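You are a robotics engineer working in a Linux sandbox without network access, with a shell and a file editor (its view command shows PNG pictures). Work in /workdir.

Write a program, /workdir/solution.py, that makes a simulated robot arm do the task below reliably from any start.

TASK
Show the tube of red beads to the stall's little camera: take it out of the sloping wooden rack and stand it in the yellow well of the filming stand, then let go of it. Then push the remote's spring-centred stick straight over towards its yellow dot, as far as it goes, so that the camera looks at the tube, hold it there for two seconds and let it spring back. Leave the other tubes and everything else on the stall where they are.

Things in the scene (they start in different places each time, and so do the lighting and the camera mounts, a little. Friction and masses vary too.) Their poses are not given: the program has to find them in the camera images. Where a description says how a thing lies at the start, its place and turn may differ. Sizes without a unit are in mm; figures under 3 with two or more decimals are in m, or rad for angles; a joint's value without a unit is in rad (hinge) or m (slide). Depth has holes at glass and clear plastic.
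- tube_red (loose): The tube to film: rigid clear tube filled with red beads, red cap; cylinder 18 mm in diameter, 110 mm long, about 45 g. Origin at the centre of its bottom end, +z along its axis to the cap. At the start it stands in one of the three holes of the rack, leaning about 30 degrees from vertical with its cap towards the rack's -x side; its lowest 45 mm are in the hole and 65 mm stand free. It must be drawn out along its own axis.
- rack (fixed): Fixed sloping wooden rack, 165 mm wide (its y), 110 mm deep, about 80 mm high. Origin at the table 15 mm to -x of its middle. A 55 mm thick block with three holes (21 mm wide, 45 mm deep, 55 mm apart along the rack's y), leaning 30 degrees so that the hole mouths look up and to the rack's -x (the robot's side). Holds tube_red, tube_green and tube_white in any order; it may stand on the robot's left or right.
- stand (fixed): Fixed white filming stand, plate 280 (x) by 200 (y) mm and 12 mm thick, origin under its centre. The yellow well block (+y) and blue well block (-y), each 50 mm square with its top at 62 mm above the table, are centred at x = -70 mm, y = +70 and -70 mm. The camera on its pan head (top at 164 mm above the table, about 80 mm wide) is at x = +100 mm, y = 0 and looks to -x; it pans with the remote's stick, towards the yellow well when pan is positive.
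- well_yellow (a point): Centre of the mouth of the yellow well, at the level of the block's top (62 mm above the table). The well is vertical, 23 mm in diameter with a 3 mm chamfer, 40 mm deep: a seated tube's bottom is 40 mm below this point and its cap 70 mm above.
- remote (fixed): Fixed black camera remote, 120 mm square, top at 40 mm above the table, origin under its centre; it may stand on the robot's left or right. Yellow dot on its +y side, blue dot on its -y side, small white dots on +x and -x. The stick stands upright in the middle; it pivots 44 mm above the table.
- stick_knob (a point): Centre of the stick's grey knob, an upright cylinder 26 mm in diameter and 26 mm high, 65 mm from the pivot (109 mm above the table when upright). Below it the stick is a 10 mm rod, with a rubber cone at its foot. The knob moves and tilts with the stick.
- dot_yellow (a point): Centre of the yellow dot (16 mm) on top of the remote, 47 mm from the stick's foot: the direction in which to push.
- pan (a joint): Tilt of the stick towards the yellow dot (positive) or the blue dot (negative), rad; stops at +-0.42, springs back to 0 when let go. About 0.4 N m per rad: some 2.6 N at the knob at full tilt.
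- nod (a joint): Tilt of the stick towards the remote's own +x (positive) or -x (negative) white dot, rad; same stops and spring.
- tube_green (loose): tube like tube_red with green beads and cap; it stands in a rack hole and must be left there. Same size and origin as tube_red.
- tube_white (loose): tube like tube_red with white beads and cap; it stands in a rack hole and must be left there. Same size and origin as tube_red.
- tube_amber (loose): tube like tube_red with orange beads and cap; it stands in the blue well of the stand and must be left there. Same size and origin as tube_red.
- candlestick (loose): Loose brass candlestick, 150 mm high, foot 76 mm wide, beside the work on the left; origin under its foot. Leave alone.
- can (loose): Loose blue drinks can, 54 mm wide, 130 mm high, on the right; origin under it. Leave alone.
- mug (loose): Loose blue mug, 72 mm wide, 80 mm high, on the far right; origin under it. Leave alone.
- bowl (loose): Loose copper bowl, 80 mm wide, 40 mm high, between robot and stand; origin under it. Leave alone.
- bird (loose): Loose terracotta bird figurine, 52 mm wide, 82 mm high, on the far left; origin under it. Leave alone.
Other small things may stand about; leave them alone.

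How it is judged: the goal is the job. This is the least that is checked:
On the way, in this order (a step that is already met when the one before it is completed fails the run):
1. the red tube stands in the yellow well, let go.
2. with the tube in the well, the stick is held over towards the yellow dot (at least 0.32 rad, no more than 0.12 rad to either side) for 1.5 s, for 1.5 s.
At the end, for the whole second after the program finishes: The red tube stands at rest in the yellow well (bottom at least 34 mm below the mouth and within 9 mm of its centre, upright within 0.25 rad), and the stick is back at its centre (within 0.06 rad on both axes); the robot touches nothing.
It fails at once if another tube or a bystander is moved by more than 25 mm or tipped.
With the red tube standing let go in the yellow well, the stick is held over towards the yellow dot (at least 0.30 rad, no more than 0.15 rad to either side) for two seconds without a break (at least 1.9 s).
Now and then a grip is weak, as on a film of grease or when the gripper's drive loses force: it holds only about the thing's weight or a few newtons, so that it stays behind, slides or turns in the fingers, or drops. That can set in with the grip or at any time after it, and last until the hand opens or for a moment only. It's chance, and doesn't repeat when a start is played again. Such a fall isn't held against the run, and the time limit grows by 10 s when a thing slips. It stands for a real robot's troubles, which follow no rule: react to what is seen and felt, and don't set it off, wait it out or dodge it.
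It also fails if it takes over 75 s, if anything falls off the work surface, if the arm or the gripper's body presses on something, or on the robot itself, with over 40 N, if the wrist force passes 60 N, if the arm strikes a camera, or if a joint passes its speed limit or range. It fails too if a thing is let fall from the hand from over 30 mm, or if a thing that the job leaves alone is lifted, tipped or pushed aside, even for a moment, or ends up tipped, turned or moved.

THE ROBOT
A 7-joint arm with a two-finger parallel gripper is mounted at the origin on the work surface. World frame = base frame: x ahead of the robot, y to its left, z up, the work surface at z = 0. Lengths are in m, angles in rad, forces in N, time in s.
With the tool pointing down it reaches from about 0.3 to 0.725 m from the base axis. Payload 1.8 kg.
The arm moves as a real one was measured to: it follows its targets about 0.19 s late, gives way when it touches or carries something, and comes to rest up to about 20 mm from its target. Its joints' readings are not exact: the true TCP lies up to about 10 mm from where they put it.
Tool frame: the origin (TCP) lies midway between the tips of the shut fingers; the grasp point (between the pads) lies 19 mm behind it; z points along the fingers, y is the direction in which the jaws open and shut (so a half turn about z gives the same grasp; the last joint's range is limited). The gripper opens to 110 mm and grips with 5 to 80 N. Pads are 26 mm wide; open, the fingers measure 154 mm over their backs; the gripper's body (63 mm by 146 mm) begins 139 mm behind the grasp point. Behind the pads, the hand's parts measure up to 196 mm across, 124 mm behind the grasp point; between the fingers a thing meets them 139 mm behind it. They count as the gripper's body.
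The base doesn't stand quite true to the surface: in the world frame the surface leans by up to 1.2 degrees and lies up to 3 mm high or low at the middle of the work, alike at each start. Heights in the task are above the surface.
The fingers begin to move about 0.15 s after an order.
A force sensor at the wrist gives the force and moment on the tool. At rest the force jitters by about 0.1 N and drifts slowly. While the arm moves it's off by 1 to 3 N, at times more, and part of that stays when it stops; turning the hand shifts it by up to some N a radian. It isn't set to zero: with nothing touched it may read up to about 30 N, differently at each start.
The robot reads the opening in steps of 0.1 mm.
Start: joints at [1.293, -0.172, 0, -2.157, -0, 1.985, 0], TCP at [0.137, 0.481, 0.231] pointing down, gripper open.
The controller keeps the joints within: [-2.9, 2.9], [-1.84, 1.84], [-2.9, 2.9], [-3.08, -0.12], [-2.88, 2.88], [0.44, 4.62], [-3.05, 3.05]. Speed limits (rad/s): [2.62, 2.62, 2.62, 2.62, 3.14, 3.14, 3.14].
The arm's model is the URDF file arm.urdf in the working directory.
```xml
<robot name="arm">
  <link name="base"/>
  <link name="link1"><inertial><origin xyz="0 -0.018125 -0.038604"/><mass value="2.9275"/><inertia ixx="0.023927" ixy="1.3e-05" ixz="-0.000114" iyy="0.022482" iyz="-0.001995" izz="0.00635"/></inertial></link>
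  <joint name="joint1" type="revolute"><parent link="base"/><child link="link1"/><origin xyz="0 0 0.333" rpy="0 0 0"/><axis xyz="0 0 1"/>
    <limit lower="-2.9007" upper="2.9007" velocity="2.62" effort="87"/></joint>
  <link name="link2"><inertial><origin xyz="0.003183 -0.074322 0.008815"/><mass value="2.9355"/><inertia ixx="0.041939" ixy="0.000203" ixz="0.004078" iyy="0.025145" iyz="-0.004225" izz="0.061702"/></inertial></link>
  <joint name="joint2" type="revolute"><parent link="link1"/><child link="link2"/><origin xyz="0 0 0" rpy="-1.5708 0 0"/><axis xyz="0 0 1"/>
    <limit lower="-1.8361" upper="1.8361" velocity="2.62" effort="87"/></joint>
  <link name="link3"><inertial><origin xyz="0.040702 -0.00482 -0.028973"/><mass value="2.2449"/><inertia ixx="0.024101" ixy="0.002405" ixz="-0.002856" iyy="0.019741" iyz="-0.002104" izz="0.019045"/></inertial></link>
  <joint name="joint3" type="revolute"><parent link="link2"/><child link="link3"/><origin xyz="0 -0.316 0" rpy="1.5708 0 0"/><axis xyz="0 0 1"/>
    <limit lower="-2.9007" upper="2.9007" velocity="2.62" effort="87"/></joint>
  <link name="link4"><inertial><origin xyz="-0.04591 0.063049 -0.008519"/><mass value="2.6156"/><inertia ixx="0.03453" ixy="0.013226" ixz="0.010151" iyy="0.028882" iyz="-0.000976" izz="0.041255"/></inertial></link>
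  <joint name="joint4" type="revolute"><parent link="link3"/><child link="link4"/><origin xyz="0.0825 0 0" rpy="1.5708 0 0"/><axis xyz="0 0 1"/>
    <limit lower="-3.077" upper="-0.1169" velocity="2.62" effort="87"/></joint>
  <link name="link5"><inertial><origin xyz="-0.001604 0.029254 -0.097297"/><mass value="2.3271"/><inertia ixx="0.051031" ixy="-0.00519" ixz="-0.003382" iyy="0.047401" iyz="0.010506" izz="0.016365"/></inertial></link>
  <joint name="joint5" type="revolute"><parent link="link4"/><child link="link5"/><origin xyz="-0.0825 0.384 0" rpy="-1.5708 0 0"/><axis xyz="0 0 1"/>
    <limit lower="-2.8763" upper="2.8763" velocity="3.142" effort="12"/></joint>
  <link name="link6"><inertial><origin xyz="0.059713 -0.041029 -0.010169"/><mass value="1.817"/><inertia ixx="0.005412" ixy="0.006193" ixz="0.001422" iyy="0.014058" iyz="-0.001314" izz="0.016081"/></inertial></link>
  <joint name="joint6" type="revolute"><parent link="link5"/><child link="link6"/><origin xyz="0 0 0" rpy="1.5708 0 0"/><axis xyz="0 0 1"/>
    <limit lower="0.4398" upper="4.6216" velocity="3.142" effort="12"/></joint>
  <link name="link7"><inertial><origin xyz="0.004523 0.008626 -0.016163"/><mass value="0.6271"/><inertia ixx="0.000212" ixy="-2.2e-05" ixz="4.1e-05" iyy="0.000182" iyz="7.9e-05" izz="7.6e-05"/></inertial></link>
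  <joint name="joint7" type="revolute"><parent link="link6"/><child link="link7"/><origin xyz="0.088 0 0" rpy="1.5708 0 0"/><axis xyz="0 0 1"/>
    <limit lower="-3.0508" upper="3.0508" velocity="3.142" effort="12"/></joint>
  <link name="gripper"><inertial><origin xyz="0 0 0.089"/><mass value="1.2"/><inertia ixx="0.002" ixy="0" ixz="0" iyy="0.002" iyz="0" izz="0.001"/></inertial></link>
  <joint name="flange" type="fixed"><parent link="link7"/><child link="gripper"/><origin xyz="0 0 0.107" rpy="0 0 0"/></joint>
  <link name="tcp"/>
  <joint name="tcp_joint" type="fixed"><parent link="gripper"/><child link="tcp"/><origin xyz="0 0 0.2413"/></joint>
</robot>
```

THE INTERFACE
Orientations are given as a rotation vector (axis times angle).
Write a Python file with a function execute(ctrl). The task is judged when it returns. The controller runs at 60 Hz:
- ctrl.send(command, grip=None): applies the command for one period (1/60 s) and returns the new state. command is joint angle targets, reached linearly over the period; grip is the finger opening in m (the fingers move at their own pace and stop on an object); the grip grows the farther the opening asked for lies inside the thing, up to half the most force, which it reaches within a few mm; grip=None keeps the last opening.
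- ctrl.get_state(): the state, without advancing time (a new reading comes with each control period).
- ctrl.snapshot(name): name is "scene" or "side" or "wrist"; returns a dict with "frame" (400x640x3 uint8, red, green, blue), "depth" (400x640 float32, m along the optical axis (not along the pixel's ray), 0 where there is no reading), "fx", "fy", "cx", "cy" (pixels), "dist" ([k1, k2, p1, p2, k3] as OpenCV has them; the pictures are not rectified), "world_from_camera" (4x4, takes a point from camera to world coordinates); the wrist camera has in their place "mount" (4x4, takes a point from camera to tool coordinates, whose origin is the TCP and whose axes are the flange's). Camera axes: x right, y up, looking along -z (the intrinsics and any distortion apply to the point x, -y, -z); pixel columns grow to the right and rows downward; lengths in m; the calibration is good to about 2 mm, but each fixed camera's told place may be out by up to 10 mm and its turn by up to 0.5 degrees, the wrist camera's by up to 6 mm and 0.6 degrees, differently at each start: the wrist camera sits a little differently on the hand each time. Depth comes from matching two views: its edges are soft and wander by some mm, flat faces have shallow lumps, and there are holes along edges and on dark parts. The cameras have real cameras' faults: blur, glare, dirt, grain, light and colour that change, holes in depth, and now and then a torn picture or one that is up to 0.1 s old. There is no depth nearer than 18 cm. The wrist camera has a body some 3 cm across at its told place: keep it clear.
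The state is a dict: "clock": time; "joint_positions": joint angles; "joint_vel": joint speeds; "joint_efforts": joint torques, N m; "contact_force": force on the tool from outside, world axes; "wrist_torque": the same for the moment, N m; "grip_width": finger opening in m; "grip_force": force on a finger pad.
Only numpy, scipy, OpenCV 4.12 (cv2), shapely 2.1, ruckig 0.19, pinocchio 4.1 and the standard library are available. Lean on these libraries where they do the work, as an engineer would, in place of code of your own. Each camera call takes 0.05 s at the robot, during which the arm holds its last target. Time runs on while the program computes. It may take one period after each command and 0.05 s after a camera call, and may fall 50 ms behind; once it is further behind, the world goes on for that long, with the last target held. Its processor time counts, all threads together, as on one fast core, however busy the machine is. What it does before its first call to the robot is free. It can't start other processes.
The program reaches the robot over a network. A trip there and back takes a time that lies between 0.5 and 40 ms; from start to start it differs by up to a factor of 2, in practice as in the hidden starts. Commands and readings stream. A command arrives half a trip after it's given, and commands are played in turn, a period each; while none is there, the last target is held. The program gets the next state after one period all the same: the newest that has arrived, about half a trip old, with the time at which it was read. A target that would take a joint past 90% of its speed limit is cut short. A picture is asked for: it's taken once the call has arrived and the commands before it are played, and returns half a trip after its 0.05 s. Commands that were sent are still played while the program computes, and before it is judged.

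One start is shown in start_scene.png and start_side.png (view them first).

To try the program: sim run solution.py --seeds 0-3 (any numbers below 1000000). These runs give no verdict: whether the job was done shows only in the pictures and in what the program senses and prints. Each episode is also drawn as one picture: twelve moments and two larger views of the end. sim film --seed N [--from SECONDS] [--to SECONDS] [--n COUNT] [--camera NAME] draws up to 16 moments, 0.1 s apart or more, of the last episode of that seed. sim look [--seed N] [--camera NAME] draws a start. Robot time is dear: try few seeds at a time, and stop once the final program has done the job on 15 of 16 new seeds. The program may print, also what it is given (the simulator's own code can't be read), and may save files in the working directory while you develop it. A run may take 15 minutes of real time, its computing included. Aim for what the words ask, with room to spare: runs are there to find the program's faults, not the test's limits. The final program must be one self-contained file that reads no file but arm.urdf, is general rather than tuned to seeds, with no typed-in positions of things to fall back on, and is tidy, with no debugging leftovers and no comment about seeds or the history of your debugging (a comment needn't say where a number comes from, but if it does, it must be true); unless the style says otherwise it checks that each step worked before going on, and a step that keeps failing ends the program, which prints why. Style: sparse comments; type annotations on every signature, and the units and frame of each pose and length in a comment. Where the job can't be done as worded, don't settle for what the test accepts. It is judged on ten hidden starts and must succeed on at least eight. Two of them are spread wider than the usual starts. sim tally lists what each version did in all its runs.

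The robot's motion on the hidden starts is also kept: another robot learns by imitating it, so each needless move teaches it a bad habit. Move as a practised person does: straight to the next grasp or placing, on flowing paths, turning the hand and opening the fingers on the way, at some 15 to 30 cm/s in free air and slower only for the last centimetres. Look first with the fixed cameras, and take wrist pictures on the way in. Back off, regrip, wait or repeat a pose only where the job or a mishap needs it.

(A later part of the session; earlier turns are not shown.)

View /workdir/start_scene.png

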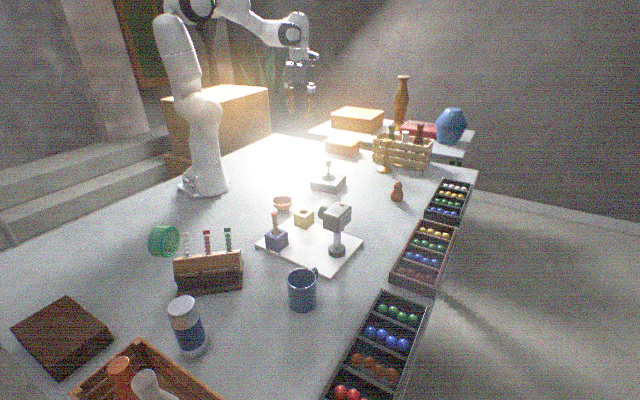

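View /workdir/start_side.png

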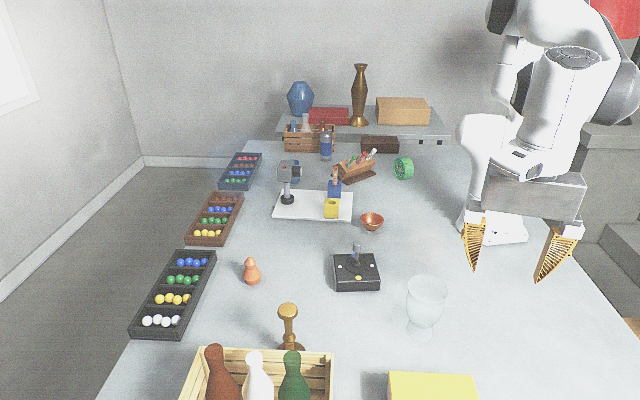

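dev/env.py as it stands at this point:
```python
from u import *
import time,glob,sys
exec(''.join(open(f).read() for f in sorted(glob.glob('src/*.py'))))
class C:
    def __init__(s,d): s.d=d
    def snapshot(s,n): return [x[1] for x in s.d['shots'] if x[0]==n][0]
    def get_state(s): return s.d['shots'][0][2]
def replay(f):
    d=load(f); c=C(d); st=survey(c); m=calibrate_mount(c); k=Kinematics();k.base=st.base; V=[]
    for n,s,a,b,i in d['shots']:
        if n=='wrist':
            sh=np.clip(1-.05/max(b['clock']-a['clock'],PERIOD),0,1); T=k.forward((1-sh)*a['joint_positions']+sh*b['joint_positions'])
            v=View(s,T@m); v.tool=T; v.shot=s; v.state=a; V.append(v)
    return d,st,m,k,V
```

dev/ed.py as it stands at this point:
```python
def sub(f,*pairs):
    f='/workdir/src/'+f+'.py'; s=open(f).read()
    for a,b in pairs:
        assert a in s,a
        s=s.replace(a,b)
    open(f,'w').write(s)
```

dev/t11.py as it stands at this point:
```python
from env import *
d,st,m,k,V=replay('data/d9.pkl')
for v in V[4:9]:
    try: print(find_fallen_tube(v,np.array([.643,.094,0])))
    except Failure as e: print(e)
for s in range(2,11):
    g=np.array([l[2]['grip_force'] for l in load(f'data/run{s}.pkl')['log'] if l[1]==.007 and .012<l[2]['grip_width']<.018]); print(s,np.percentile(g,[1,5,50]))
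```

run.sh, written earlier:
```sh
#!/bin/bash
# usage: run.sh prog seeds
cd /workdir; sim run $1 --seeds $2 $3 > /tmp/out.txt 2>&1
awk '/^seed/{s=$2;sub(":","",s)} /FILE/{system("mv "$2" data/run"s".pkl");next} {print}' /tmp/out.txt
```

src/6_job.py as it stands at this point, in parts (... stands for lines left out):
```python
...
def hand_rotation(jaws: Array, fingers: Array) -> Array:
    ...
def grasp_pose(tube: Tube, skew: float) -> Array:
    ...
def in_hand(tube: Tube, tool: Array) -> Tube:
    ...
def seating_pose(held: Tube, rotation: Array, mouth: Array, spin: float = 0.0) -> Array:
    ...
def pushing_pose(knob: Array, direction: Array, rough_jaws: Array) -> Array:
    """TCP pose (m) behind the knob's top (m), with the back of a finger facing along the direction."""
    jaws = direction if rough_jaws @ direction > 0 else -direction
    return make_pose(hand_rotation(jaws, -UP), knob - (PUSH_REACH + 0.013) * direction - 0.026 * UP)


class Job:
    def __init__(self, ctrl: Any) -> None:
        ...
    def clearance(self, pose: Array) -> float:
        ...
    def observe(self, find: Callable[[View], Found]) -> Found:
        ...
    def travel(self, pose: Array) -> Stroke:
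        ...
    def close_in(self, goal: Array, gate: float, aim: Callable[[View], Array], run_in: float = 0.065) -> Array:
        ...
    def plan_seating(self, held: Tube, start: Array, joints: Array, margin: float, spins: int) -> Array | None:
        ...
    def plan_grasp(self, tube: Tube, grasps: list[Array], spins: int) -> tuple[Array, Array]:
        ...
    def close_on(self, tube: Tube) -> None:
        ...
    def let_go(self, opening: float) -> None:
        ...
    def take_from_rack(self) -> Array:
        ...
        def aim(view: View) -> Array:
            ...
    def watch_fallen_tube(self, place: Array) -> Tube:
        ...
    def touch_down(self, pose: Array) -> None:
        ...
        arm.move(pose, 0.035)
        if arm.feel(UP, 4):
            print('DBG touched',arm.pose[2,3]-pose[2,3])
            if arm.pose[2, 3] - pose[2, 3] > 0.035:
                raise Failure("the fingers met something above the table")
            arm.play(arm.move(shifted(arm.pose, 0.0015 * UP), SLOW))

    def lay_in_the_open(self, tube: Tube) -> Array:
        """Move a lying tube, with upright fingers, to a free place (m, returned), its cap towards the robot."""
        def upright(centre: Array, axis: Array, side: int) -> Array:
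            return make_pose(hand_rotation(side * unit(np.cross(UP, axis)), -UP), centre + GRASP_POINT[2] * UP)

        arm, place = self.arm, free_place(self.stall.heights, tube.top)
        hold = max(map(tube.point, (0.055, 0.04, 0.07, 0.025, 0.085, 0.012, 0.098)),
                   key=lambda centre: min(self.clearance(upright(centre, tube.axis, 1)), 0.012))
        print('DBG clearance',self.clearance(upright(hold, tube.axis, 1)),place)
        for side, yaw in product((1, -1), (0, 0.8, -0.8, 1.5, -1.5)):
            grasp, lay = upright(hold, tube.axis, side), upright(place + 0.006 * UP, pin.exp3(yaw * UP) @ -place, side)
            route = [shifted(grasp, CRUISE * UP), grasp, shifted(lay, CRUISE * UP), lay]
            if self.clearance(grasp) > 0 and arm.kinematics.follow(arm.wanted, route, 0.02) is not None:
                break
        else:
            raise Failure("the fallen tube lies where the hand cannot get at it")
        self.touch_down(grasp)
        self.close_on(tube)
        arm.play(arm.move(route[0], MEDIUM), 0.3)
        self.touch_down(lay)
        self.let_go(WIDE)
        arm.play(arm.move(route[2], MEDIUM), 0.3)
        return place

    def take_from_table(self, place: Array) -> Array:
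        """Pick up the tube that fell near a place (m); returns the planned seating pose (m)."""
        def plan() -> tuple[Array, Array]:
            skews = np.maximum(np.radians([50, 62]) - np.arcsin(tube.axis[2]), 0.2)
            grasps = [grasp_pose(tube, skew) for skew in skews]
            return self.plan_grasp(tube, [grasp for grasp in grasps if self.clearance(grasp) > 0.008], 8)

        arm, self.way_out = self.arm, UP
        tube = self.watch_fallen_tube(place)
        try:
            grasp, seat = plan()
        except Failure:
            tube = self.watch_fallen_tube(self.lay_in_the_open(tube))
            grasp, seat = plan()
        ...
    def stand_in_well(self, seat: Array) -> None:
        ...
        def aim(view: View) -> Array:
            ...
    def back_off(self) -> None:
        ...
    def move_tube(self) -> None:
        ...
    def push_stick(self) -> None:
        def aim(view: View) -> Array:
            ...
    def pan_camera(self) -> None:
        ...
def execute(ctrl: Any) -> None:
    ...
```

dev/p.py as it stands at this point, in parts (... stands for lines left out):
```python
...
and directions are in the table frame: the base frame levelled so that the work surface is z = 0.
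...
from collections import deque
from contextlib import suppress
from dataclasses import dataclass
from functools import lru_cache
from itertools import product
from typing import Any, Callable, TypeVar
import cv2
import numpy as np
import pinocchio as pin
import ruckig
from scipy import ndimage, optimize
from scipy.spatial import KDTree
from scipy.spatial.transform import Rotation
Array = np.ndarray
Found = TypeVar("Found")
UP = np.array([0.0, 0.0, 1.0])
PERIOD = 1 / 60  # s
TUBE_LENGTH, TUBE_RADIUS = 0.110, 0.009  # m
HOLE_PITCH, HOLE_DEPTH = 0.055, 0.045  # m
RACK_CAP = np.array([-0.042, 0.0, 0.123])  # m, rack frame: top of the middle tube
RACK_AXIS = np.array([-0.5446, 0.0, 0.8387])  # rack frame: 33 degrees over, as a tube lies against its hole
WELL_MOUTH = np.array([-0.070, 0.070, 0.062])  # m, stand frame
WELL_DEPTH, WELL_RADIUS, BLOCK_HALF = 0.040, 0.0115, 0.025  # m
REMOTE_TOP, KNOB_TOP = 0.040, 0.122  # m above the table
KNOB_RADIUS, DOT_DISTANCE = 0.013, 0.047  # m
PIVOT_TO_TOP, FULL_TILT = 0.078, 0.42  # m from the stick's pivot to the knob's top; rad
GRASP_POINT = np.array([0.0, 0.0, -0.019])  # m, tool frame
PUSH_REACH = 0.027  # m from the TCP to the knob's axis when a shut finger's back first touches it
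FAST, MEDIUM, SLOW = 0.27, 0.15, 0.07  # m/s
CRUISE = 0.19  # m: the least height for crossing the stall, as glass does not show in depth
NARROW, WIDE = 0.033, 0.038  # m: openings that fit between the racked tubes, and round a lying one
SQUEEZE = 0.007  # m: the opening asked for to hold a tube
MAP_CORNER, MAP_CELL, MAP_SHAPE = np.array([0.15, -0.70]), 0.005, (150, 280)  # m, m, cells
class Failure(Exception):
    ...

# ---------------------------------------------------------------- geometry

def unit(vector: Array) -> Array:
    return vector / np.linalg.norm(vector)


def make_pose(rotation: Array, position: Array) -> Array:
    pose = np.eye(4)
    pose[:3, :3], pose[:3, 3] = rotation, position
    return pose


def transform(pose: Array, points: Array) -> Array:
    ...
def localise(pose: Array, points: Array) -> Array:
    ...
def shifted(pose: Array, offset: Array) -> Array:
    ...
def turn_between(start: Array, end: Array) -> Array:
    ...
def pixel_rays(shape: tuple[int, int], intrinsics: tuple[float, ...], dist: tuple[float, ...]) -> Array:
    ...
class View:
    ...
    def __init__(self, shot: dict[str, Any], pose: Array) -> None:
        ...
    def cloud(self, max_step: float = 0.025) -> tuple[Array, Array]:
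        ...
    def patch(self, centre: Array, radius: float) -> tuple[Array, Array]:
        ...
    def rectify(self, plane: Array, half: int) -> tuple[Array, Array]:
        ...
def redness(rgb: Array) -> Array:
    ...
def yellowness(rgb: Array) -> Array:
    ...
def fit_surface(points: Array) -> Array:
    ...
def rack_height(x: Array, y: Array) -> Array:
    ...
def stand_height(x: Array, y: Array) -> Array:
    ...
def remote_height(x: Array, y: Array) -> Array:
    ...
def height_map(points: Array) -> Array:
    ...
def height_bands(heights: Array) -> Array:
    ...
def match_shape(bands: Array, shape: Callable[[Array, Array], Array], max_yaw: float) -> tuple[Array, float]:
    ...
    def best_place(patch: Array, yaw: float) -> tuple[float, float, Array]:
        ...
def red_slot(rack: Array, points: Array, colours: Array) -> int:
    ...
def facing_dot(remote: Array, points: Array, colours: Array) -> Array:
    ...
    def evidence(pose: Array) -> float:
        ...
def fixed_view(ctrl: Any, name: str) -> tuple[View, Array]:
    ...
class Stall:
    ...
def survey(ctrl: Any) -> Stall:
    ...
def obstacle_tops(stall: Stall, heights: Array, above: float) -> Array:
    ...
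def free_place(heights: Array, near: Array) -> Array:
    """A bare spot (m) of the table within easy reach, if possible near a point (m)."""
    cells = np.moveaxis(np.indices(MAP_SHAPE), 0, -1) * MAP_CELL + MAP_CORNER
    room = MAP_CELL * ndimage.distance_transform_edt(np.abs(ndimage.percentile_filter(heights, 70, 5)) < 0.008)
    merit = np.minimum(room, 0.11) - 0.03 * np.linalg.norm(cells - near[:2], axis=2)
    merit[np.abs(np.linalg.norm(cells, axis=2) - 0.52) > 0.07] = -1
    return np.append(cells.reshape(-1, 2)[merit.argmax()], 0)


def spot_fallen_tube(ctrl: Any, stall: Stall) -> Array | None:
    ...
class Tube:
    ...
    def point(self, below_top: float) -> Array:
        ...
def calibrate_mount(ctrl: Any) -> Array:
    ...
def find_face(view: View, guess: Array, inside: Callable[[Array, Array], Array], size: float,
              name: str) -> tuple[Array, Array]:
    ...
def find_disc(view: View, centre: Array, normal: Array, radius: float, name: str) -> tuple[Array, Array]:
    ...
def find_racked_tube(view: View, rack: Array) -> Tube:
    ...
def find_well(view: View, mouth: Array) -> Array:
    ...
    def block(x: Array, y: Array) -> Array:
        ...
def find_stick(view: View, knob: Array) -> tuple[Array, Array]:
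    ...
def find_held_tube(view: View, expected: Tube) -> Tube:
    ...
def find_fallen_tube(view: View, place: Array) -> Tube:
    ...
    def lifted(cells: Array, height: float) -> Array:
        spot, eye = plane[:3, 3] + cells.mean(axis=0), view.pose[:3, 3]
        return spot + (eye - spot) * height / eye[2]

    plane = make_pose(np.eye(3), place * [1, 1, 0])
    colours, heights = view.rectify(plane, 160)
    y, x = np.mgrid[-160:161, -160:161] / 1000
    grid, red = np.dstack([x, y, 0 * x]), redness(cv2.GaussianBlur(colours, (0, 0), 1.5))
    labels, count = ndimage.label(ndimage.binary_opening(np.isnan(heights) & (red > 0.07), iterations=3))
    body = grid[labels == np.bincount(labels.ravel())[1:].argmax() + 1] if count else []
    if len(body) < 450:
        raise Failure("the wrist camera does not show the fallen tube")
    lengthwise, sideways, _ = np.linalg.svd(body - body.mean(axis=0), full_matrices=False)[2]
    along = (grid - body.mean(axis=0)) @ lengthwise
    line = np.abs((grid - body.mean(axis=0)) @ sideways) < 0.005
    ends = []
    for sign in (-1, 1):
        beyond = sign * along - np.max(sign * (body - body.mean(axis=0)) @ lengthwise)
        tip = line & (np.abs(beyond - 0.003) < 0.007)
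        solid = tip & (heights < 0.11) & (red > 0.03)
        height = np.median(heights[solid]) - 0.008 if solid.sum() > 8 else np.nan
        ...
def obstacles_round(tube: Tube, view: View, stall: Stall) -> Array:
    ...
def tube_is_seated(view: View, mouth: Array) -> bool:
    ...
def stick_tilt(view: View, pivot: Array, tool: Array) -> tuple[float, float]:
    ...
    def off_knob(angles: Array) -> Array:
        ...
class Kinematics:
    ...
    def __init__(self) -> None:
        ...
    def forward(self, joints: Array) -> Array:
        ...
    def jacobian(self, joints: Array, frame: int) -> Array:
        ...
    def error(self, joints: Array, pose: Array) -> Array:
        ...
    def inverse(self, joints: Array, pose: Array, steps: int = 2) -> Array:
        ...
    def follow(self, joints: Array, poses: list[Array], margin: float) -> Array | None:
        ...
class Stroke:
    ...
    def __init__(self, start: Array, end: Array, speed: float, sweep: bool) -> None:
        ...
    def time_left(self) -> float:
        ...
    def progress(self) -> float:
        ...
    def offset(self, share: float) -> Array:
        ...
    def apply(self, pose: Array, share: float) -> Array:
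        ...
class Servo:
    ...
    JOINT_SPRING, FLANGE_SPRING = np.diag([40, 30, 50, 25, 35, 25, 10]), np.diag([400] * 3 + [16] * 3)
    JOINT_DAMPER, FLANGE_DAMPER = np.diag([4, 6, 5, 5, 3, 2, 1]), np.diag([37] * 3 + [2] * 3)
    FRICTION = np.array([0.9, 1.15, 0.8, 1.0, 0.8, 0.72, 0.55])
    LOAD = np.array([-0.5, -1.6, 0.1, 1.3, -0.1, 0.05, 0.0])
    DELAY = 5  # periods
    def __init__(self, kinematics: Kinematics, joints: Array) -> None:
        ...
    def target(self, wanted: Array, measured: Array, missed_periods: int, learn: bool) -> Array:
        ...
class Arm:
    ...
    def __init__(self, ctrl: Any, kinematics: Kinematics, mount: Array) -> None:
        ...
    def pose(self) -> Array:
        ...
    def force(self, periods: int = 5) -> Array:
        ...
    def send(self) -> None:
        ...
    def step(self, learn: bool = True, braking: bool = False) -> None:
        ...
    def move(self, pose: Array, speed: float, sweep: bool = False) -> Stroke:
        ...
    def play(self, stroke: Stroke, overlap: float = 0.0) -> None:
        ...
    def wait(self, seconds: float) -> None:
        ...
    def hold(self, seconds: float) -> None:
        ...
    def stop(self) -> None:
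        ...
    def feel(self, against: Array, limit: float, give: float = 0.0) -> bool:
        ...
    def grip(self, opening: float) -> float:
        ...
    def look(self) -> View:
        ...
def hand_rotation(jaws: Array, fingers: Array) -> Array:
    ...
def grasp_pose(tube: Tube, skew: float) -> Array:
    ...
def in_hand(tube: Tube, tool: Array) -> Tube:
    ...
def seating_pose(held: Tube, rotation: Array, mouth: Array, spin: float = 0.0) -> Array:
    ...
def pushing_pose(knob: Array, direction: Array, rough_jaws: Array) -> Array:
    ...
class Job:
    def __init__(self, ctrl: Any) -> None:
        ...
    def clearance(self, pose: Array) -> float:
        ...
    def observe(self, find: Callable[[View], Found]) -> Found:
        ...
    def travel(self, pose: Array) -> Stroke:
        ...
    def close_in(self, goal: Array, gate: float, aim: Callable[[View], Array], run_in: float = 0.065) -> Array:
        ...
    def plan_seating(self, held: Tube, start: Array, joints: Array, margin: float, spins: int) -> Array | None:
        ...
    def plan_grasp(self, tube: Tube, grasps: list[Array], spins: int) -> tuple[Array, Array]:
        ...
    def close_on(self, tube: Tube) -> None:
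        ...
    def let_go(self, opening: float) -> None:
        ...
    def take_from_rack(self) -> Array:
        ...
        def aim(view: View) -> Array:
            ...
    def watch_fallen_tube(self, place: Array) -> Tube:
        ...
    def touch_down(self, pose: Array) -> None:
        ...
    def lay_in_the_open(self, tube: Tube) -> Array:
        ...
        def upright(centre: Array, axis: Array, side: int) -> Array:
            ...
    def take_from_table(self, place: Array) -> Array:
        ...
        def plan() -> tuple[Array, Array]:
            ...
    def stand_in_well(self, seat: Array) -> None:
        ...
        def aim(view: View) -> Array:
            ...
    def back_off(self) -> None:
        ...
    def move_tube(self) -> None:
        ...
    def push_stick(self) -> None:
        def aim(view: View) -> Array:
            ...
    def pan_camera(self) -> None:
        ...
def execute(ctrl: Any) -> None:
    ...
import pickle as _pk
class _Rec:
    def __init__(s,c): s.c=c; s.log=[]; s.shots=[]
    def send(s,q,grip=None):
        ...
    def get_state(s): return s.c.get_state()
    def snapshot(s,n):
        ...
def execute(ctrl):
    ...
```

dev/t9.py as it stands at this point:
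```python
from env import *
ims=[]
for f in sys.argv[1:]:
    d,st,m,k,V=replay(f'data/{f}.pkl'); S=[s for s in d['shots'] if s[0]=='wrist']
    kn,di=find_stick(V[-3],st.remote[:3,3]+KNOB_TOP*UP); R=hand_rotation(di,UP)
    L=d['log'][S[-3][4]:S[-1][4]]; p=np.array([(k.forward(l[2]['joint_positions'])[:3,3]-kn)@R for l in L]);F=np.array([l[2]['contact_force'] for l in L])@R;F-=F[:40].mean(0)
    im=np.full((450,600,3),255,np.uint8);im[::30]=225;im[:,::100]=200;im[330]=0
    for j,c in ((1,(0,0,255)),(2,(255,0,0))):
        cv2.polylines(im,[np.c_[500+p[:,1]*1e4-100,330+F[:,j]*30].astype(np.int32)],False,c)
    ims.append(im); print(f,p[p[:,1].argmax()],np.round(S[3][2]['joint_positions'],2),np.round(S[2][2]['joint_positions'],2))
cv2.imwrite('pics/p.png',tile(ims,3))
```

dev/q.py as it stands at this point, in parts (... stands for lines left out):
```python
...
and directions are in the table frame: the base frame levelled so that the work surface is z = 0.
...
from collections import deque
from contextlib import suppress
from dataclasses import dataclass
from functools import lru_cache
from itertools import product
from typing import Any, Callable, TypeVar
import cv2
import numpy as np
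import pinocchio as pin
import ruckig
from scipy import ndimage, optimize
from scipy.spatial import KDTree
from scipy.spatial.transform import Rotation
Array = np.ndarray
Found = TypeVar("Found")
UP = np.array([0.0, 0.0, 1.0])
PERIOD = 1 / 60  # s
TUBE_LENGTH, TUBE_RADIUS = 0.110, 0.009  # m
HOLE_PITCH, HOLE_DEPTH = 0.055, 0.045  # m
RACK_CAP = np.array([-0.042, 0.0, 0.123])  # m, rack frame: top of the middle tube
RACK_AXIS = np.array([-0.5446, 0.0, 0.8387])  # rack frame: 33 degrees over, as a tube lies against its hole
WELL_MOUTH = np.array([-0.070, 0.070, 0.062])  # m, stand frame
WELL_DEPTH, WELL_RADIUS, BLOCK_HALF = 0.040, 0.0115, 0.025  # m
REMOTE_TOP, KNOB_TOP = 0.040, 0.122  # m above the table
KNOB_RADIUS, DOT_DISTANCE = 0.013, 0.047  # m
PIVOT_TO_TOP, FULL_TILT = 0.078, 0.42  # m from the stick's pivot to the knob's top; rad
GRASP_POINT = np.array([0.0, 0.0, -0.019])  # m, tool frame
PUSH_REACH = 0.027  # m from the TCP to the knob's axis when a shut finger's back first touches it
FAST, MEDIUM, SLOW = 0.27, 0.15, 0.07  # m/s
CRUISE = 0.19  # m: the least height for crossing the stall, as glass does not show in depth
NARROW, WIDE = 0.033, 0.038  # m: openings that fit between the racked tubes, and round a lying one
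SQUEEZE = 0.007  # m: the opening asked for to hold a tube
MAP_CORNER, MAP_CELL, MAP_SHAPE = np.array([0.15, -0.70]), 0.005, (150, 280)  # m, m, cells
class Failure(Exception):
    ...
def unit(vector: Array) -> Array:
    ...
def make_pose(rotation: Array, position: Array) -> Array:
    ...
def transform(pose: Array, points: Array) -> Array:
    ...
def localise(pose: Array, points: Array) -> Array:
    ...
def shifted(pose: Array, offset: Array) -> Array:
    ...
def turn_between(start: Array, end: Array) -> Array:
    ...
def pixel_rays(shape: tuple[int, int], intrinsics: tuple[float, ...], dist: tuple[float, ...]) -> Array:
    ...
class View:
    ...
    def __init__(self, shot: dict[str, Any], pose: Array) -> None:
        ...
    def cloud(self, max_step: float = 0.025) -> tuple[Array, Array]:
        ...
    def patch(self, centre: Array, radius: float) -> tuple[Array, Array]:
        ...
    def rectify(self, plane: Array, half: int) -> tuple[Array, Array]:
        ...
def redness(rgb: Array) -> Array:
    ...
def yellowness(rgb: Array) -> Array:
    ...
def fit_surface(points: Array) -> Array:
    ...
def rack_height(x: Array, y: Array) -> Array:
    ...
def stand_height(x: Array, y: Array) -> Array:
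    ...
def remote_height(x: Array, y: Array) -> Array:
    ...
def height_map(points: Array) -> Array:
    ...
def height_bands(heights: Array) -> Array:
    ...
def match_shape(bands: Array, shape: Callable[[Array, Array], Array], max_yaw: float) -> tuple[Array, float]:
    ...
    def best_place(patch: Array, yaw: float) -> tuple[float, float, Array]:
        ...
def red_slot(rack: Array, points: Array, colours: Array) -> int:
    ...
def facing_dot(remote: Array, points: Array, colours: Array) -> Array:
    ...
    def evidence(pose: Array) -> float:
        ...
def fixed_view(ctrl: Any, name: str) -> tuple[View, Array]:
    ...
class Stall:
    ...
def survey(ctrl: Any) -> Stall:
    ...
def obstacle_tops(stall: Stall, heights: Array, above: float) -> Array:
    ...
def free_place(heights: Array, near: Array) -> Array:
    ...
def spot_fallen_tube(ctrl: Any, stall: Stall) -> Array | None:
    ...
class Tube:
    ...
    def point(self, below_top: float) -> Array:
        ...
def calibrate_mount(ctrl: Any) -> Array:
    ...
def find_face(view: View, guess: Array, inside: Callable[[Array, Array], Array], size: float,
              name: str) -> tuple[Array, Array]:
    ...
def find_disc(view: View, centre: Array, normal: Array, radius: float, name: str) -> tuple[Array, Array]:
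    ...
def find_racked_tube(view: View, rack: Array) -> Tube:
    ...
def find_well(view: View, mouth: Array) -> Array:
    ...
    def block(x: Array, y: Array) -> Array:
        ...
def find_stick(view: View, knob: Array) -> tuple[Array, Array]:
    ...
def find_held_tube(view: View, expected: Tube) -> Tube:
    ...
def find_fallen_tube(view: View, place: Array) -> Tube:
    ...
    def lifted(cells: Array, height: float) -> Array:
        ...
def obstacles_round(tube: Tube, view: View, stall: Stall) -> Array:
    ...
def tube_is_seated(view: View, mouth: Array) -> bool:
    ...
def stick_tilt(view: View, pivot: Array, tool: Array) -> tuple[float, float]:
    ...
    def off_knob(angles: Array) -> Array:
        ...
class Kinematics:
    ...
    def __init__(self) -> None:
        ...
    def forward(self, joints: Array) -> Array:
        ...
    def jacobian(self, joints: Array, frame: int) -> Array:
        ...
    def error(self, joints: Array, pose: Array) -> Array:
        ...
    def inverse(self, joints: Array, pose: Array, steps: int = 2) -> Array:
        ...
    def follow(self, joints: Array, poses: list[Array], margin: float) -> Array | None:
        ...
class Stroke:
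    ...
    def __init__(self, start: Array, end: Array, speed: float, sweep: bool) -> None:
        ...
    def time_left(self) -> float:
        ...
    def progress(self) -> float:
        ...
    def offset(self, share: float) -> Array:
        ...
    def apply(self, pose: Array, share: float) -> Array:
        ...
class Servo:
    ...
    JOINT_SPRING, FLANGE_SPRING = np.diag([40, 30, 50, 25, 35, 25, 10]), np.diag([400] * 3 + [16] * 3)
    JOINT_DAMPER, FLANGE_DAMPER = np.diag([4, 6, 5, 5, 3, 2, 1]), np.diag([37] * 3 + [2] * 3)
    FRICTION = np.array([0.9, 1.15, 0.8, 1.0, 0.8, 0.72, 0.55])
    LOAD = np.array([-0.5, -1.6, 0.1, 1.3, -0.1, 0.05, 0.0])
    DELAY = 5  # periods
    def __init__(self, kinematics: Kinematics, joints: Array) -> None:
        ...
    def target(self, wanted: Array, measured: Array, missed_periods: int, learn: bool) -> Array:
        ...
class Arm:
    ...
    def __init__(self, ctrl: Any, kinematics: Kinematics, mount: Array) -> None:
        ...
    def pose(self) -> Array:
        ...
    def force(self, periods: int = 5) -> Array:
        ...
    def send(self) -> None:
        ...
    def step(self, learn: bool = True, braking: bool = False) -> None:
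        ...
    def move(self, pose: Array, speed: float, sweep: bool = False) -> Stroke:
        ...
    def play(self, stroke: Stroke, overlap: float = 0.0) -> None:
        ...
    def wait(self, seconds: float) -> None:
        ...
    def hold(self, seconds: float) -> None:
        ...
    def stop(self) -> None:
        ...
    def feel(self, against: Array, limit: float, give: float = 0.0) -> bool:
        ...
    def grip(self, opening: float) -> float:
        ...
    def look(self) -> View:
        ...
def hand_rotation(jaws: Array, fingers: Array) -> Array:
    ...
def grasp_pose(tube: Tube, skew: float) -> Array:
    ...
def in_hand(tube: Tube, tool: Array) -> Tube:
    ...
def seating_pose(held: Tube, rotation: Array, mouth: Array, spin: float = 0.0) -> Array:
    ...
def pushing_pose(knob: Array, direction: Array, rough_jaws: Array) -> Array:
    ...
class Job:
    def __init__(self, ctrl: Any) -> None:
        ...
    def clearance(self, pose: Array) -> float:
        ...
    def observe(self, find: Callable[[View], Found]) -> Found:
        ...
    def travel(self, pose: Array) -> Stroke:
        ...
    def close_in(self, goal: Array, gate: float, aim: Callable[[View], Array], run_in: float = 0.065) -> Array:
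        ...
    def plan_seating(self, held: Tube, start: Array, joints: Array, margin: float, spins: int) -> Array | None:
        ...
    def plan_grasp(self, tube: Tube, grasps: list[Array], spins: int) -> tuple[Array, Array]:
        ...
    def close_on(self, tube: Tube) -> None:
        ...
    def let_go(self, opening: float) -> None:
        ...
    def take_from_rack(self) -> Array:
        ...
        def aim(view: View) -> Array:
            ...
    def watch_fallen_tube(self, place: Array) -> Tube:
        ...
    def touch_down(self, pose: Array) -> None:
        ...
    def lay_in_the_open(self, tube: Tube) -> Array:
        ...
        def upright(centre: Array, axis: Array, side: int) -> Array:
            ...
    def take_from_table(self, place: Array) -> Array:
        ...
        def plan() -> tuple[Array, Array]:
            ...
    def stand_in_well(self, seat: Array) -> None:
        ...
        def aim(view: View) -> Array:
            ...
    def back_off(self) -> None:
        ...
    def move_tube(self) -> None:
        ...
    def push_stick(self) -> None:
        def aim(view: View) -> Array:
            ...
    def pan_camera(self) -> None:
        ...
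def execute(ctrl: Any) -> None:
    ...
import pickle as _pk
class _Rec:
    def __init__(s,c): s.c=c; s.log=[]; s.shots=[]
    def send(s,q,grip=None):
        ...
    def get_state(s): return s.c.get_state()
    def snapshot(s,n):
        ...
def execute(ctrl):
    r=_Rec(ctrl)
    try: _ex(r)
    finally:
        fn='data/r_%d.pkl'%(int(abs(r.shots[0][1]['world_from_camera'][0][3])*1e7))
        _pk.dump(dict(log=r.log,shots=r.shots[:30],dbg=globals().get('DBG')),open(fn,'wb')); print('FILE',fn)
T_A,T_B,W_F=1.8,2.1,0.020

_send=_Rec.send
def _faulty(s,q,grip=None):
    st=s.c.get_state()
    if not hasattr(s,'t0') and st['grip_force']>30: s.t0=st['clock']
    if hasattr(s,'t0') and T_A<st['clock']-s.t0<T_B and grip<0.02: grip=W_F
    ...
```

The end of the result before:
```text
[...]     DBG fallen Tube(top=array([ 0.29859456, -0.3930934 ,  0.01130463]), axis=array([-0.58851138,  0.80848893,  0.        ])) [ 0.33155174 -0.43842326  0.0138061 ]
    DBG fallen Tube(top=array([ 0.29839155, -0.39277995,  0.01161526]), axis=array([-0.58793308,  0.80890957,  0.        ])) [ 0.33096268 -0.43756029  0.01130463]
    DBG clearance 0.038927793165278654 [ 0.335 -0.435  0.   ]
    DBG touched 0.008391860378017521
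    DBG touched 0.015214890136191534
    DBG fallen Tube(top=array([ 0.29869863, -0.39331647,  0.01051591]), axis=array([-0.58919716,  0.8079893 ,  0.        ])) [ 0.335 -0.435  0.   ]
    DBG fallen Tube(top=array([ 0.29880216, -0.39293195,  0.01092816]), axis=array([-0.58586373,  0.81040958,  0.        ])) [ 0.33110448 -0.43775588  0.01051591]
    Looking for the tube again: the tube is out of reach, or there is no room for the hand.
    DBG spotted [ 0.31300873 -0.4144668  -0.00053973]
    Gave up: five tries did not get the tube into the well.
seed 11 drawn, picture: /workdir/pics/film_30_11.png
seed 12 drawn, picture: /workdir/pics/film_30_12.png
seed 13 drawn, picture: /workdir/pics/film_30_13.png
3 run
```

```bash
cd /workdir; cp data/run12.pkl data/d12.pkl; cp data/run13.pkl data/d13.pkl; cat > dev/t12.py <<'E'
from env import *
from multiprocessing import Pool
def f(a):
    fn,az,r=a
    d=load(f'data/{fn}.pkl'); job=Job(C(d)); k=job.arm.kinematics
    o=np.array([np.cos(az),np.sin(az),0]); 
    job.arm.wanted=k.follow(job.arm.wanted,[make_pose(hand_rotation(np.cross(o,UP),-UP),o*(r-.09)+.2*UP)],0); s='';t=time.time()
    for yaw in np.radians(range(-180,180,30)):
        ax=pin.exp3(yaw*UP)@-o; tube=Tube(o*r+.055*ax+.012*UP,ax)
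        G=[grasp_pose(tube,x) for x in np.radians([50,62])]
        try:
            g,seat=job.plan_grasp(tube,G,8); s+=' %s%4d'%('A' if g is G[0] else 'B',np.degrees(np.arctan2(seat[1,0],seat[0,0])))
        except Failure: s+='   s  ' if any(k.follow(job.arm.wanted,[shifted(g,.2*UP),g],.02) is not None for g in G) else '   -  '
    return f'{fn} {az:5} {r:5} {s} {time.time()-t:.1f}'
print(' '*16,''.join('%6d'%x for x in range(-180,180,30)))
for l in Pool(4).map(f,[(fn,az,r) for fn in ('d12','run3') for az in (-.8,0,.6) for r in (.45,.52,.59)]): print(l)
E
OMP_NUM_THREADS=1 python3 dev/t12.py
```

```text
                   -180  -150  -120   -90   -60   -30     0    30    60    90   120   150
d12  -0.8  0.45    -   A-135 A-145 A-135 A-105 B-115   -   B-116 A  74 A  64 A  74 A 104 0.1
d12  -0.8  0.52  B-145 B-135 A-145 A-135 A-105 A -75   s   B-116 A  74 A  64 A  74   -   0.1
d12  -0.8  0.59    -     -   A-145 A-135 A-105 A -75   s   A -75 A  74 A  64 A  74   -   0.1
d12     0  0.45    -   A-150 A-120 A -90 A -80 B-110   -   B  70 A  80 A  90 B 119   -   0.1
d12     0  0.52    -   A-129 A-120 A -90 A -80 A -70 A -80 B  90 A  80 A  90 A 120   -   0.1
d12     0  0.59    -     -   A-120 A -90 A -80 A -70 A -80 A  70 A  80 A  90 A 120   -   0.1
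d12   0.6  0.45    -   A-115 A -85 A -75 A -85 A  64   -   B  84 A  94 B 124 A 154   -   0.1
d12   0.6  0.52    -   B-115 A -85 A -75 A -85 A  64 A  74 B  84 A  94 A 124 A 154   -   0.1
d12   0.6  0.59    -     s   A -85 A -75 A -85 A  64 A  74 A  64 A  94 A 124 A 154   -   0.1
run3  -0.8  0.45    -   A-155 A-145 A-135 A-105 B -95   -   B -96 A  74 A  84 A  74 A 104 0.1
run3  -0.8  0.52  B-145 B-135 A-145 A-135 A-105 A -75   -   B -96 A  74 A  84 A  94   -   0.1
run3  -0.8  0.59    -     -   A-145 A-135 A-105 A -75 B -85 A -75 A  74 A  84 A  74   -   0.1
run3     0  0.45    -   A-150 A-120 A -90 A -59 B -90   -   B 130 A  80 A  90 B 119   -   0.1
run3     0  0.52    -   B-129 A-120 A -90 A -59 A -70 A -60 B 130 A  80 A  90 B 119   -   0.1
run3     0  0.59    -     -   A-120 A -90 A -59 A -70 A -60 A  90 A  80 A  90 A 120   -   0.1
run3   0.6  0.45    -   A-115 A -85 A -75 A -65 A -75   -   B  84 A  94 A 124 A 154   -   0.1
run3   0.6  0.52    -   B-115 A -85 A -75 A -65 A -75 A  74 B  84 A  94 A 124 A 154   s   0.1
run3   0.6  0.59    -     s   A -85 A -75 A -65 A -75 A  74 A  84 A  94 A 124 A 154   -   0.1
```

```bash
cd /workdir/dev; python3 - <<'E'
from ed import sub
s=open('/workdir/src/6_job.py').read()
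i=s.index('    def lay_in_the_open');j=s.index('        self.touch_down(grasp)',i)
s=s[:i]+'''    def lay_in_the_open(self, tube: Tube) -> Array:
        """Move a lying tube, with upright fingers, to a free place (m, returned), crosswise to the arm."""
        def upright(centre: Array, side: int) -> Array:
            return make_pose(hand_rotation(side * jaws, -UP), centre + GRASP_POINT[2] * UP)

        arm, place = self.arm, free_place(self.stall.heights, tube.top)
        level = unit(tube.axis * [1, 1, 0])
        jaws, crosswise = agreeing(np.cross(UP, level), arm.goal[:3, 1]), agreeing(np.cross(UP, place), level)
        hold = max(map(tube.point, (0.055, 0.04, 0.07, 0.025, 0.085, 0.012, 0.098)),
                   key=lambda centre: min(self.clearance(upright(centre, 1)), 0.012))
        print('DBG clearance',self.clearance(upright(hold, 1)),place)
        for side, way in product((1, -1), repeat=2):
            grasp = upright(hold, side)
            turn = turn_between(level, way * crosswise) @ turn_between(tube.axis, level)
            lay = make_pose(turn @ grasp[:3, :3], place - 0.012 * UP)
            route = [shifted(grasp, CRUISE * UP), grasp, shifted(lay, CRUISE * UP), lay]
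            if self.clearance(grasp) > 0 and arm.kinematics.follow(arm.wanted, route, 0.02) is not None:
                break
        else:
            raise Failure("the fallen tube lies where the hand cannot get at it")
'''+s[j:]
open('/workdir/src/6_job.py','w').write(s)
sub('6_job',('''    jaws = direction if rough_jaws @ direction > 0 else -direction
''','''    jaws = agreeing(direction, rough_jaws)
'''))
sub('1_head',('''def make_pose''','''def agreeing(vector: Array, rough: Array) -> Array:
    """The vector or its opposite, whichever lies nearer the rough direction."""
    return vector if vector @ rough > 0 else -vector


def make_pose'''))
sub('3_survey',("- 0.52) > 0.07","- 0.51) > 0.06"))
sub('4_wrist',('''        height = np.median''','''        if solid.any():
            solid &= heights > np.percentile(heights[solid], 70) - 0.006
        height = np.median'''))
E
cd ..; cat > dev/t11.py <<'E'
from env import *
import builtins
def sorted(e,key=None):
    r=builtins.sorted(e,key=key); print([(round(float(x[0]),1),round(x[2]*1e3,1)) for x in r],end=' '); return r
for f,pl in (('d9',[[.643,.094]]),('d12',[[.52,.07],[.39,.245]]),('d13',[[.58,-.1],[.335,-.435]])):
  d,st,m,k,V=replay(f'data/{f}.pkl')
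  for v in V[4:12]:
    p=min(pl,key=lambda p:np.linalg.norm(p-v.tool[:2,3]))
    try: print(f,find_fallen_tube(v,np.array(p+[0])))
    except Failure as e: print(e)
E
python3 dev/t11.py; cat src/*.py dev/rec.py > dev/p.py;  (cat dev/p.py; echo "T_A,T_B,W_F=1.8,2.1,0.020"; cat dev/inj.py) > dev/q.py; dev/run.sh dev/q.py 11-13
```

```text
d9 Tube(top=array([0.6776, 0.1274, 0.0308]), axis=array([0.6595, 0.7517, 0.    ]))
d9 Tube(top=array([0.6779, 0.1273, 0.0307]), axis=array([0.6681, 0.7441, 0.    ]))
d9 Tube(top=array([0.6782, 0.1268, 0.0308]), axis=array([0.6781, 0.735 , 0.    ]))
d9 Tube(top=array([0.6781, 0.1274, 0.0306]), axis=array([0.6685, 0.7437, 0.    ]))
d9 Tube(top=array([0.6776, 0.1276, 0.0309]), axis=array([0.6601, 0.7512, 0.    ]))
d9 Tube(top=array([0.6774, 0.1278, 0.0308]), axis=array([0.6543, 0.7562, 0.    ]))
d9 Tube(top=array([0.6782, 0.1267, 0.0308]), axis=array([0.6804, 0.7328, 0.    ]))
d9 Tube(top=array([0.6786, 0.1271, 0.0306]), axis=array([0.6794, 0.7338, 0.    ]))
d12 Tube(top=array([0.5279, 0.1177, 0.0826]), axis=array([0.2509, 0.8174, 0.5186]))
d12 Tube(top=array([0.5273, 0.1178, 0.0826]), axis=array([0.2472, 0.8153, 0.5236]))
d12 Tube(top=array([0.3418, 0.2081, 0.016 ]), axis=array([-0.8407, -0.5416,  0.    ]))
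d12 Tube(top=array([0.3421, 0.2085, 0.0154]), axis=array([-0.8413, -0.5406,  0.    ]))
d12 Tube(top=array([0.3417, 0.2083, 0.0156]), axis=array([-0.8424, -0.5389,  0.    ]))
d12 Tube(top=array([0.3421, 0.2081, 0.0157]), axis=array([-0.8417, -0.5399,  0.    ]))
d12 Tube(top=array([0.3422, 0.2079, 0.0157]), axis=array([-0.8412, -0.5408,  0.    ]))
d12 Tube(top=array([0.337 , 0.2128, 0.0156]), axis=array([-0.8545, -0.5195,  0.    ]))
d13 Tube(top=array([ 0.6305, -0.0975,  0.0262]), axis=array([0.7628, 0.6466, 0.    ]))
d13 Tube(top=array([ 0.6308, -0.0968,  0.0258]), axis=array([0.7617, 0.6479, 0.    ]))
d13 Tube(top=array([ 0.3014, -0.394 ,  0.0108]), axis=array([-0.5681,  0.823 ,  0.    ]))
d13 Tube(top=array([ 0.3017, -0.3946,  0.0107]), axis=array([-0.5684,  0.8228,  0.    ]))
d13 Tube(top=array([ 0.3016, -0.3941,  0.0112]), axis=array([-0.5686,  0.8226,  0.    ]))
d13 Tube(top=array([ 0.3013, -0.395 ,  0.0111]), axis=array([-0.5685,  0.8227,  0.    ]))
d13 Tube(top=array([ 0.3018, -0.3953,  0.0119]), axis=array([-0.5662,  0.8243,  0.    ]))
d13 Tube(top=array([ 0.2988, -0.3922,  0.011 ]), axis=array([-0.5886,  0.8084,  0.    ]))
seed 11: ran (49.53 s, 0.68 s of it while the program computed)
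  peaks (forces smoothed over 0.04 s; joint_speed as a share of its limit): {'wrist_N': 13.42, 'joint_speed': 0.45}
  printed:
    DBG skew 22.0 rack [0.435 0.295]
    DBG t 3.51 change [-5.5 -2.9  4. ] dist 101
    DBG t 3.99 change [-0.1  0.3 -0.2] dist 78
    DBG err [-0.5 -0.2  0.5 -0.4  0.1 -0.3]
    Looking for the tube again: the tube slipped out of the fingers.
    DBG spotted [0.44404064 0.13343002 0.00090462]
    DBG fallen Tube(top=array([0.36612449, 0.12066178, 0.01055523]), axis=array([-0.98251026, -0.18620845,  0.        ])) [0.44404064 0.13343002 0.00090462]
    DBG fallen Tube(top=array([0.36608237, 0.12043617, 0.01069179]), axis=array([-0.98179757, -0.18993035,  0.        ])) [0.42016255 0.13090325 0.01055523]
    DBG clearance 0.013883143228195886 [0.495 0.09  0.   ]
    DBG touched 0.010121895175418559
    DBG touched 0.014969213764104466
    DBG fallen Tube(top=array([0.50813929, 0.02673346, 0.01311855]), axis=array([ 0.15865446, -0.98733417,  0.        ])) [0.495 0.09  0.   ]
    DBG fallen Tube(top=array([0.50807125, 0.02669773, 0.01327438]), axis=array([ 0.15709282, -0.98758384,  0.        ])) [0.4994133  0.08103684 0.01311855]
    DBG touched 0.007703942112891153
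    DBG held [-18.   0. -22.] [61.3  0.  54.2]
    DBG t 34.65 change [ 5.1 14.8  2.8] dist 104
    DBG held [-17.8   0.  -21.8] [61.4  0.  54.5]
    DBG t 35.28 change [-1.6  0.8 -0.1] dist 68
    DBG touch True [-0.7  0.3 -4.1  2.5  1.2  1.4]
    DBG t 40.92 change [-8.4 -2.9  1. ] dist 100
    DBG t 41.74 change [-1.  -0.5  0.4] dist 51
    DBG felt 0.473 -0.022
    DBG pan nod 0.46 -0.044 travel [ -1.7 -50.    1.2]
    DBG rest [-0.7  0.2  0.2]
    Done: the red tube stands in the yellow well, and the stick was held over and let back.
seed 12: ran (48.81 s, 0.74 s of it while the program computed)
  peaks (forces smoothed over 0.04 s; joint_speed as a share of its limit): {'wrist_N': 15.92, 'joint_speed': 0.54}
  printed:
    DBG skew 22.0 rack [ 0.555 -0.24 ]
    DBG t 4.33 change [-7.6 -5.3  6.6] dist 98
    DBG t 4.88 change [-0.9  0.2 -0.4] dist 74
    DBG err [-0.9  0.5  1.5  1.4 -0.8 -1.1]
    Looking for the tube again: the tube slipped out of the fingers.
    DBG spotted [0.46104981 0.09721047 0.00647012]
    DBG fallen Tube(top=array([0.39442952, 0.13545559, 0.01472411]), axis=array([-0.38600644,  0.92249609,  0.        ])) [0.46104981 0.09721047 0.00647012]
    DBG fallen Tube(top=array([0.39428373, 0.13612412, 0.0147179 ]), axis=array([-0.38560591,  0.92266358,  0.        ])) [0.41565987 0.08471831 0.01472411]
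    DBG clearance 0.010121126298343023 [0.385 0.245 0.   ]
    DBG touched 0.00873636214139956
    DBG touched 0.017955225319004293
    DBG fallen Tube(top=array([0.38199827, 0.25383228, 0.01603422]), axis=array([-0.49741329,  0.8675137 ,  0.        ])) [0.385 0.245 0.   ]
    DBG fallen Tube(top=array([0.38167534, 0.25462847, 0.01602696]), axis=array([-0.49662947,  0.86796266,  0.        ])) [0.409356   0.20611903 0.01603422]
    DBG touched 0.010351679612315756
    DBG held [-30.6   0.  -29.7] [52.1  0.  42.9]
    DBG t 35.13 change [ -0.8 -22.4 -10.3] dist 117
    DBG held [-30.3   0.  -29.5] [52.4  0.  43. ]
    DBG t 35.79 change [ 1.4 -0.7  0.8] dist 64
    DBG touch False [-1.1 -1.  -2.6 -5.   1.8  2.8]
    DBG t 40.39 change [ 2.8 -3.1  9.3] dist 93
    DBG t 40.92 change [-0.8 -0.6  0.2] dist 71
    DBG felt 0.441 -0.015
    DBG pan nod 0.438 -0.026 travel [ -1.2 -47.4   0.6]
    DBG rest [-0.3  0.3 -0.5]
    Done: the red tube stands in the yellow well, and the stick was held over and let back.
seed 13: ran (77.5 s, 0.96 s of it while the program computed)
  peaks (forces smoothed over 0.04 s; joint_speed as a share of its limit): {'wrist_N': 9.69, 'joint_speed': 0.55}
  printed:
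    DBG skew 22.0 rack [ 0.5   -0.375]
    DBG t 4.93 change [ 3.2 -6.2  3.9] dist 106
    DBG t 5.48 change [ 0.3  0.6 -0.6] dist 73
    DBG err [-0.9 -0.1  1.1  1.6 -1.4 -1.8]
    Looking for the tube again: the tube slipped out of the fingers.
    DBG spotted [ 0.5889859  -0.10704383  0.01195719]
    DBG fallen Tube(top=array([ 0.63545382, -0.10716434,  0.02736508]), axis=array([0.85056998, 0.52586187, 0.        ])) [ 0.5889859  -0.10704383  0.01195719]
    DBG fallen Tube(top=array([ 0.63545853, -0.10718028,  0.02676504]), axis=array([0.85082621, 0.5254472 , 0.        ])) [ 0.58867247 -0.13608674  0.02736508]
    DBG clearance 0.0064689945964648745 [ 0.335 -0.435  0.   ]
    DBG touched 0.006804718503234497
    DBG touched 0.01516088061848838
    DBG fallen Tube(top=array([ 0.37953155, -0.40731065,  0.01300257]), axis=array([0.7952997 , 0.60621645, 0.        ])) [ 0.335 -0.435  0.   ]
    DBG fallen Tube(top=array([ 0.3788846 , -0.40762843,  0.01262641]), axis=array([0.79548199, 0.60597723, 0.        ])) [ 0.33579006 -0.44065256  0.01300257]
    Looking for the tube again: the tube is out of reach, or there is no room for the hand.
    DBG spotted [ 0.32179066 -0.42126454 -0.00054121]
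    DBG fallen Tube(top=array([ 0.37897162, -0.40793398,  0.01297118]), axis=array([0.79659729, 0.60451035, 0.        ])) [ 0.32179066 -0.42126454 -0.00054121]
    DBG fallen Tube(top=array([ 0.37854916, -0.4078035 ,  0.01316307]), axis=array([0.79439774, 0.60739792, 0.        ])) [ 0.33515877 -0.44118205  0.01297118]
    DBG clearance 0.05 [ 0.335 -0.435  0.   ]
    DBG touched 0.006473034422021557
    DBG touched 0.013510271739563342
    DBG fallen Tube(top=array([ 0.38154092, -0.40294909,  0.01286116]), axis=array([0.78299383, 0.62202947, 0.        ])) [ 0.335 -0.435  0.   ]
    DBG fallen Tube(top=array([ 0.38066046, -0.40364902,  0.01274213]), axis=array([0.78285071, 0.62220958, 0.        ])) [ 0.33847626 -0.43716071  0.01286116]
    Looking for the tube again: the tube is out of reach, or there is no room for the hand.
    DBG spotted [ 0.32504781 -0.41768659 -0.00058628]
    DBG fallen Tube(top=array([ 0.38104136, -0.40340755,  0.01328418]), axis=array([0.78157291, 0.62381391, 0.        ])) [ 0.32504781 -0.41768659 -0.00058628]
    DBG fallen Tube(top=array([ 0.38063803, -0.40417672,  0.01330171]), axis=array([0.78491764, 0.61960011, 0.        ])) [ 0.33805485 -0.43771732  0.01328418]
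    DBG clearance 0.05 [ 0.335 -0.435  0.   ]
    DBG touched 0.006376470408007786
    DBG touched 0.01356615960301993
    DBG fallen Tube(top=array([ 0.38143896, -0.40308391,  0.01250497]), axis=array([0.78376633, 0.62105583, 0.        ])) [ 0.335 -0.435  0.   ]
    DBG fallen Tube(top=array([ 0.3809141 , -0.40317226,  0.0119785 ]), axis=array([0.78160347, 0.62377561, 0.        ])) [ 0.33833181 -0.43724198  0.01250497]
    Looking for the tube again: the tube is out of reach, or there is no room for the hand.
    DBG spotted [ 0.32358551 -0.41652826 -0.00059962]
    DBG fallen Tube(top=array([ 0.29349572, -0.47171627,  0.01377137]), axis=array([-0.79676766, -0.60428578,  0.        ])) [ 0.32358551 -0.41652826 -0.00059962]
    DBG fallen Tube(top=array([ 0.38103674, -0.40332217,  0.01369702]), axis=array([0.783249  , 0.62170813, 0.        ])) [ 0.33731794 -0.43848055  0.01377137]
    DBG fallen Tube(top=array([ 0.38094698, -0.40338917,  0.01328196]), axis=array([0.78271397, 0.62238159, 0.        ])) [ 0.33795805 -0.43751611  0.01369702]
    DBG clearance 0.05 [ 0.335 -0.435  0.   ]
    DBG touched 0.006419204127549422
    DBG touched 0.013568311845275413
    DBG fallen Tube(top=array([ 0.38023879, -0.40377178,  0.01268303]), axis=array([0.78263397, 0.62248218, 0.        ])) [ 0.335 -0.435  0.   ]
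    DBG fallen Tube(top=array([ 0.38077997, -0.40358415,  0.01243401]), axis=array([0.78455936, 0.62005371, 0.        ])) [ 0.33719392 -0.4380083   0.01268303]
    Looking for the tube again: the tube is out of reach, or there is no room for the hand.
    DBG spotted [ 0.32350522 -0.41768659 -0.00058628]
    Gave up: five tries did not get the tube into the well.
seed 11 drawn, picture: /workdir/pics/film_33_11.png
seed 12 drawn, picture: /workdir/pics/film_33_12.png
seed 13 drawn, picture: /workdir/pics/film_33_13.png
3 run
```

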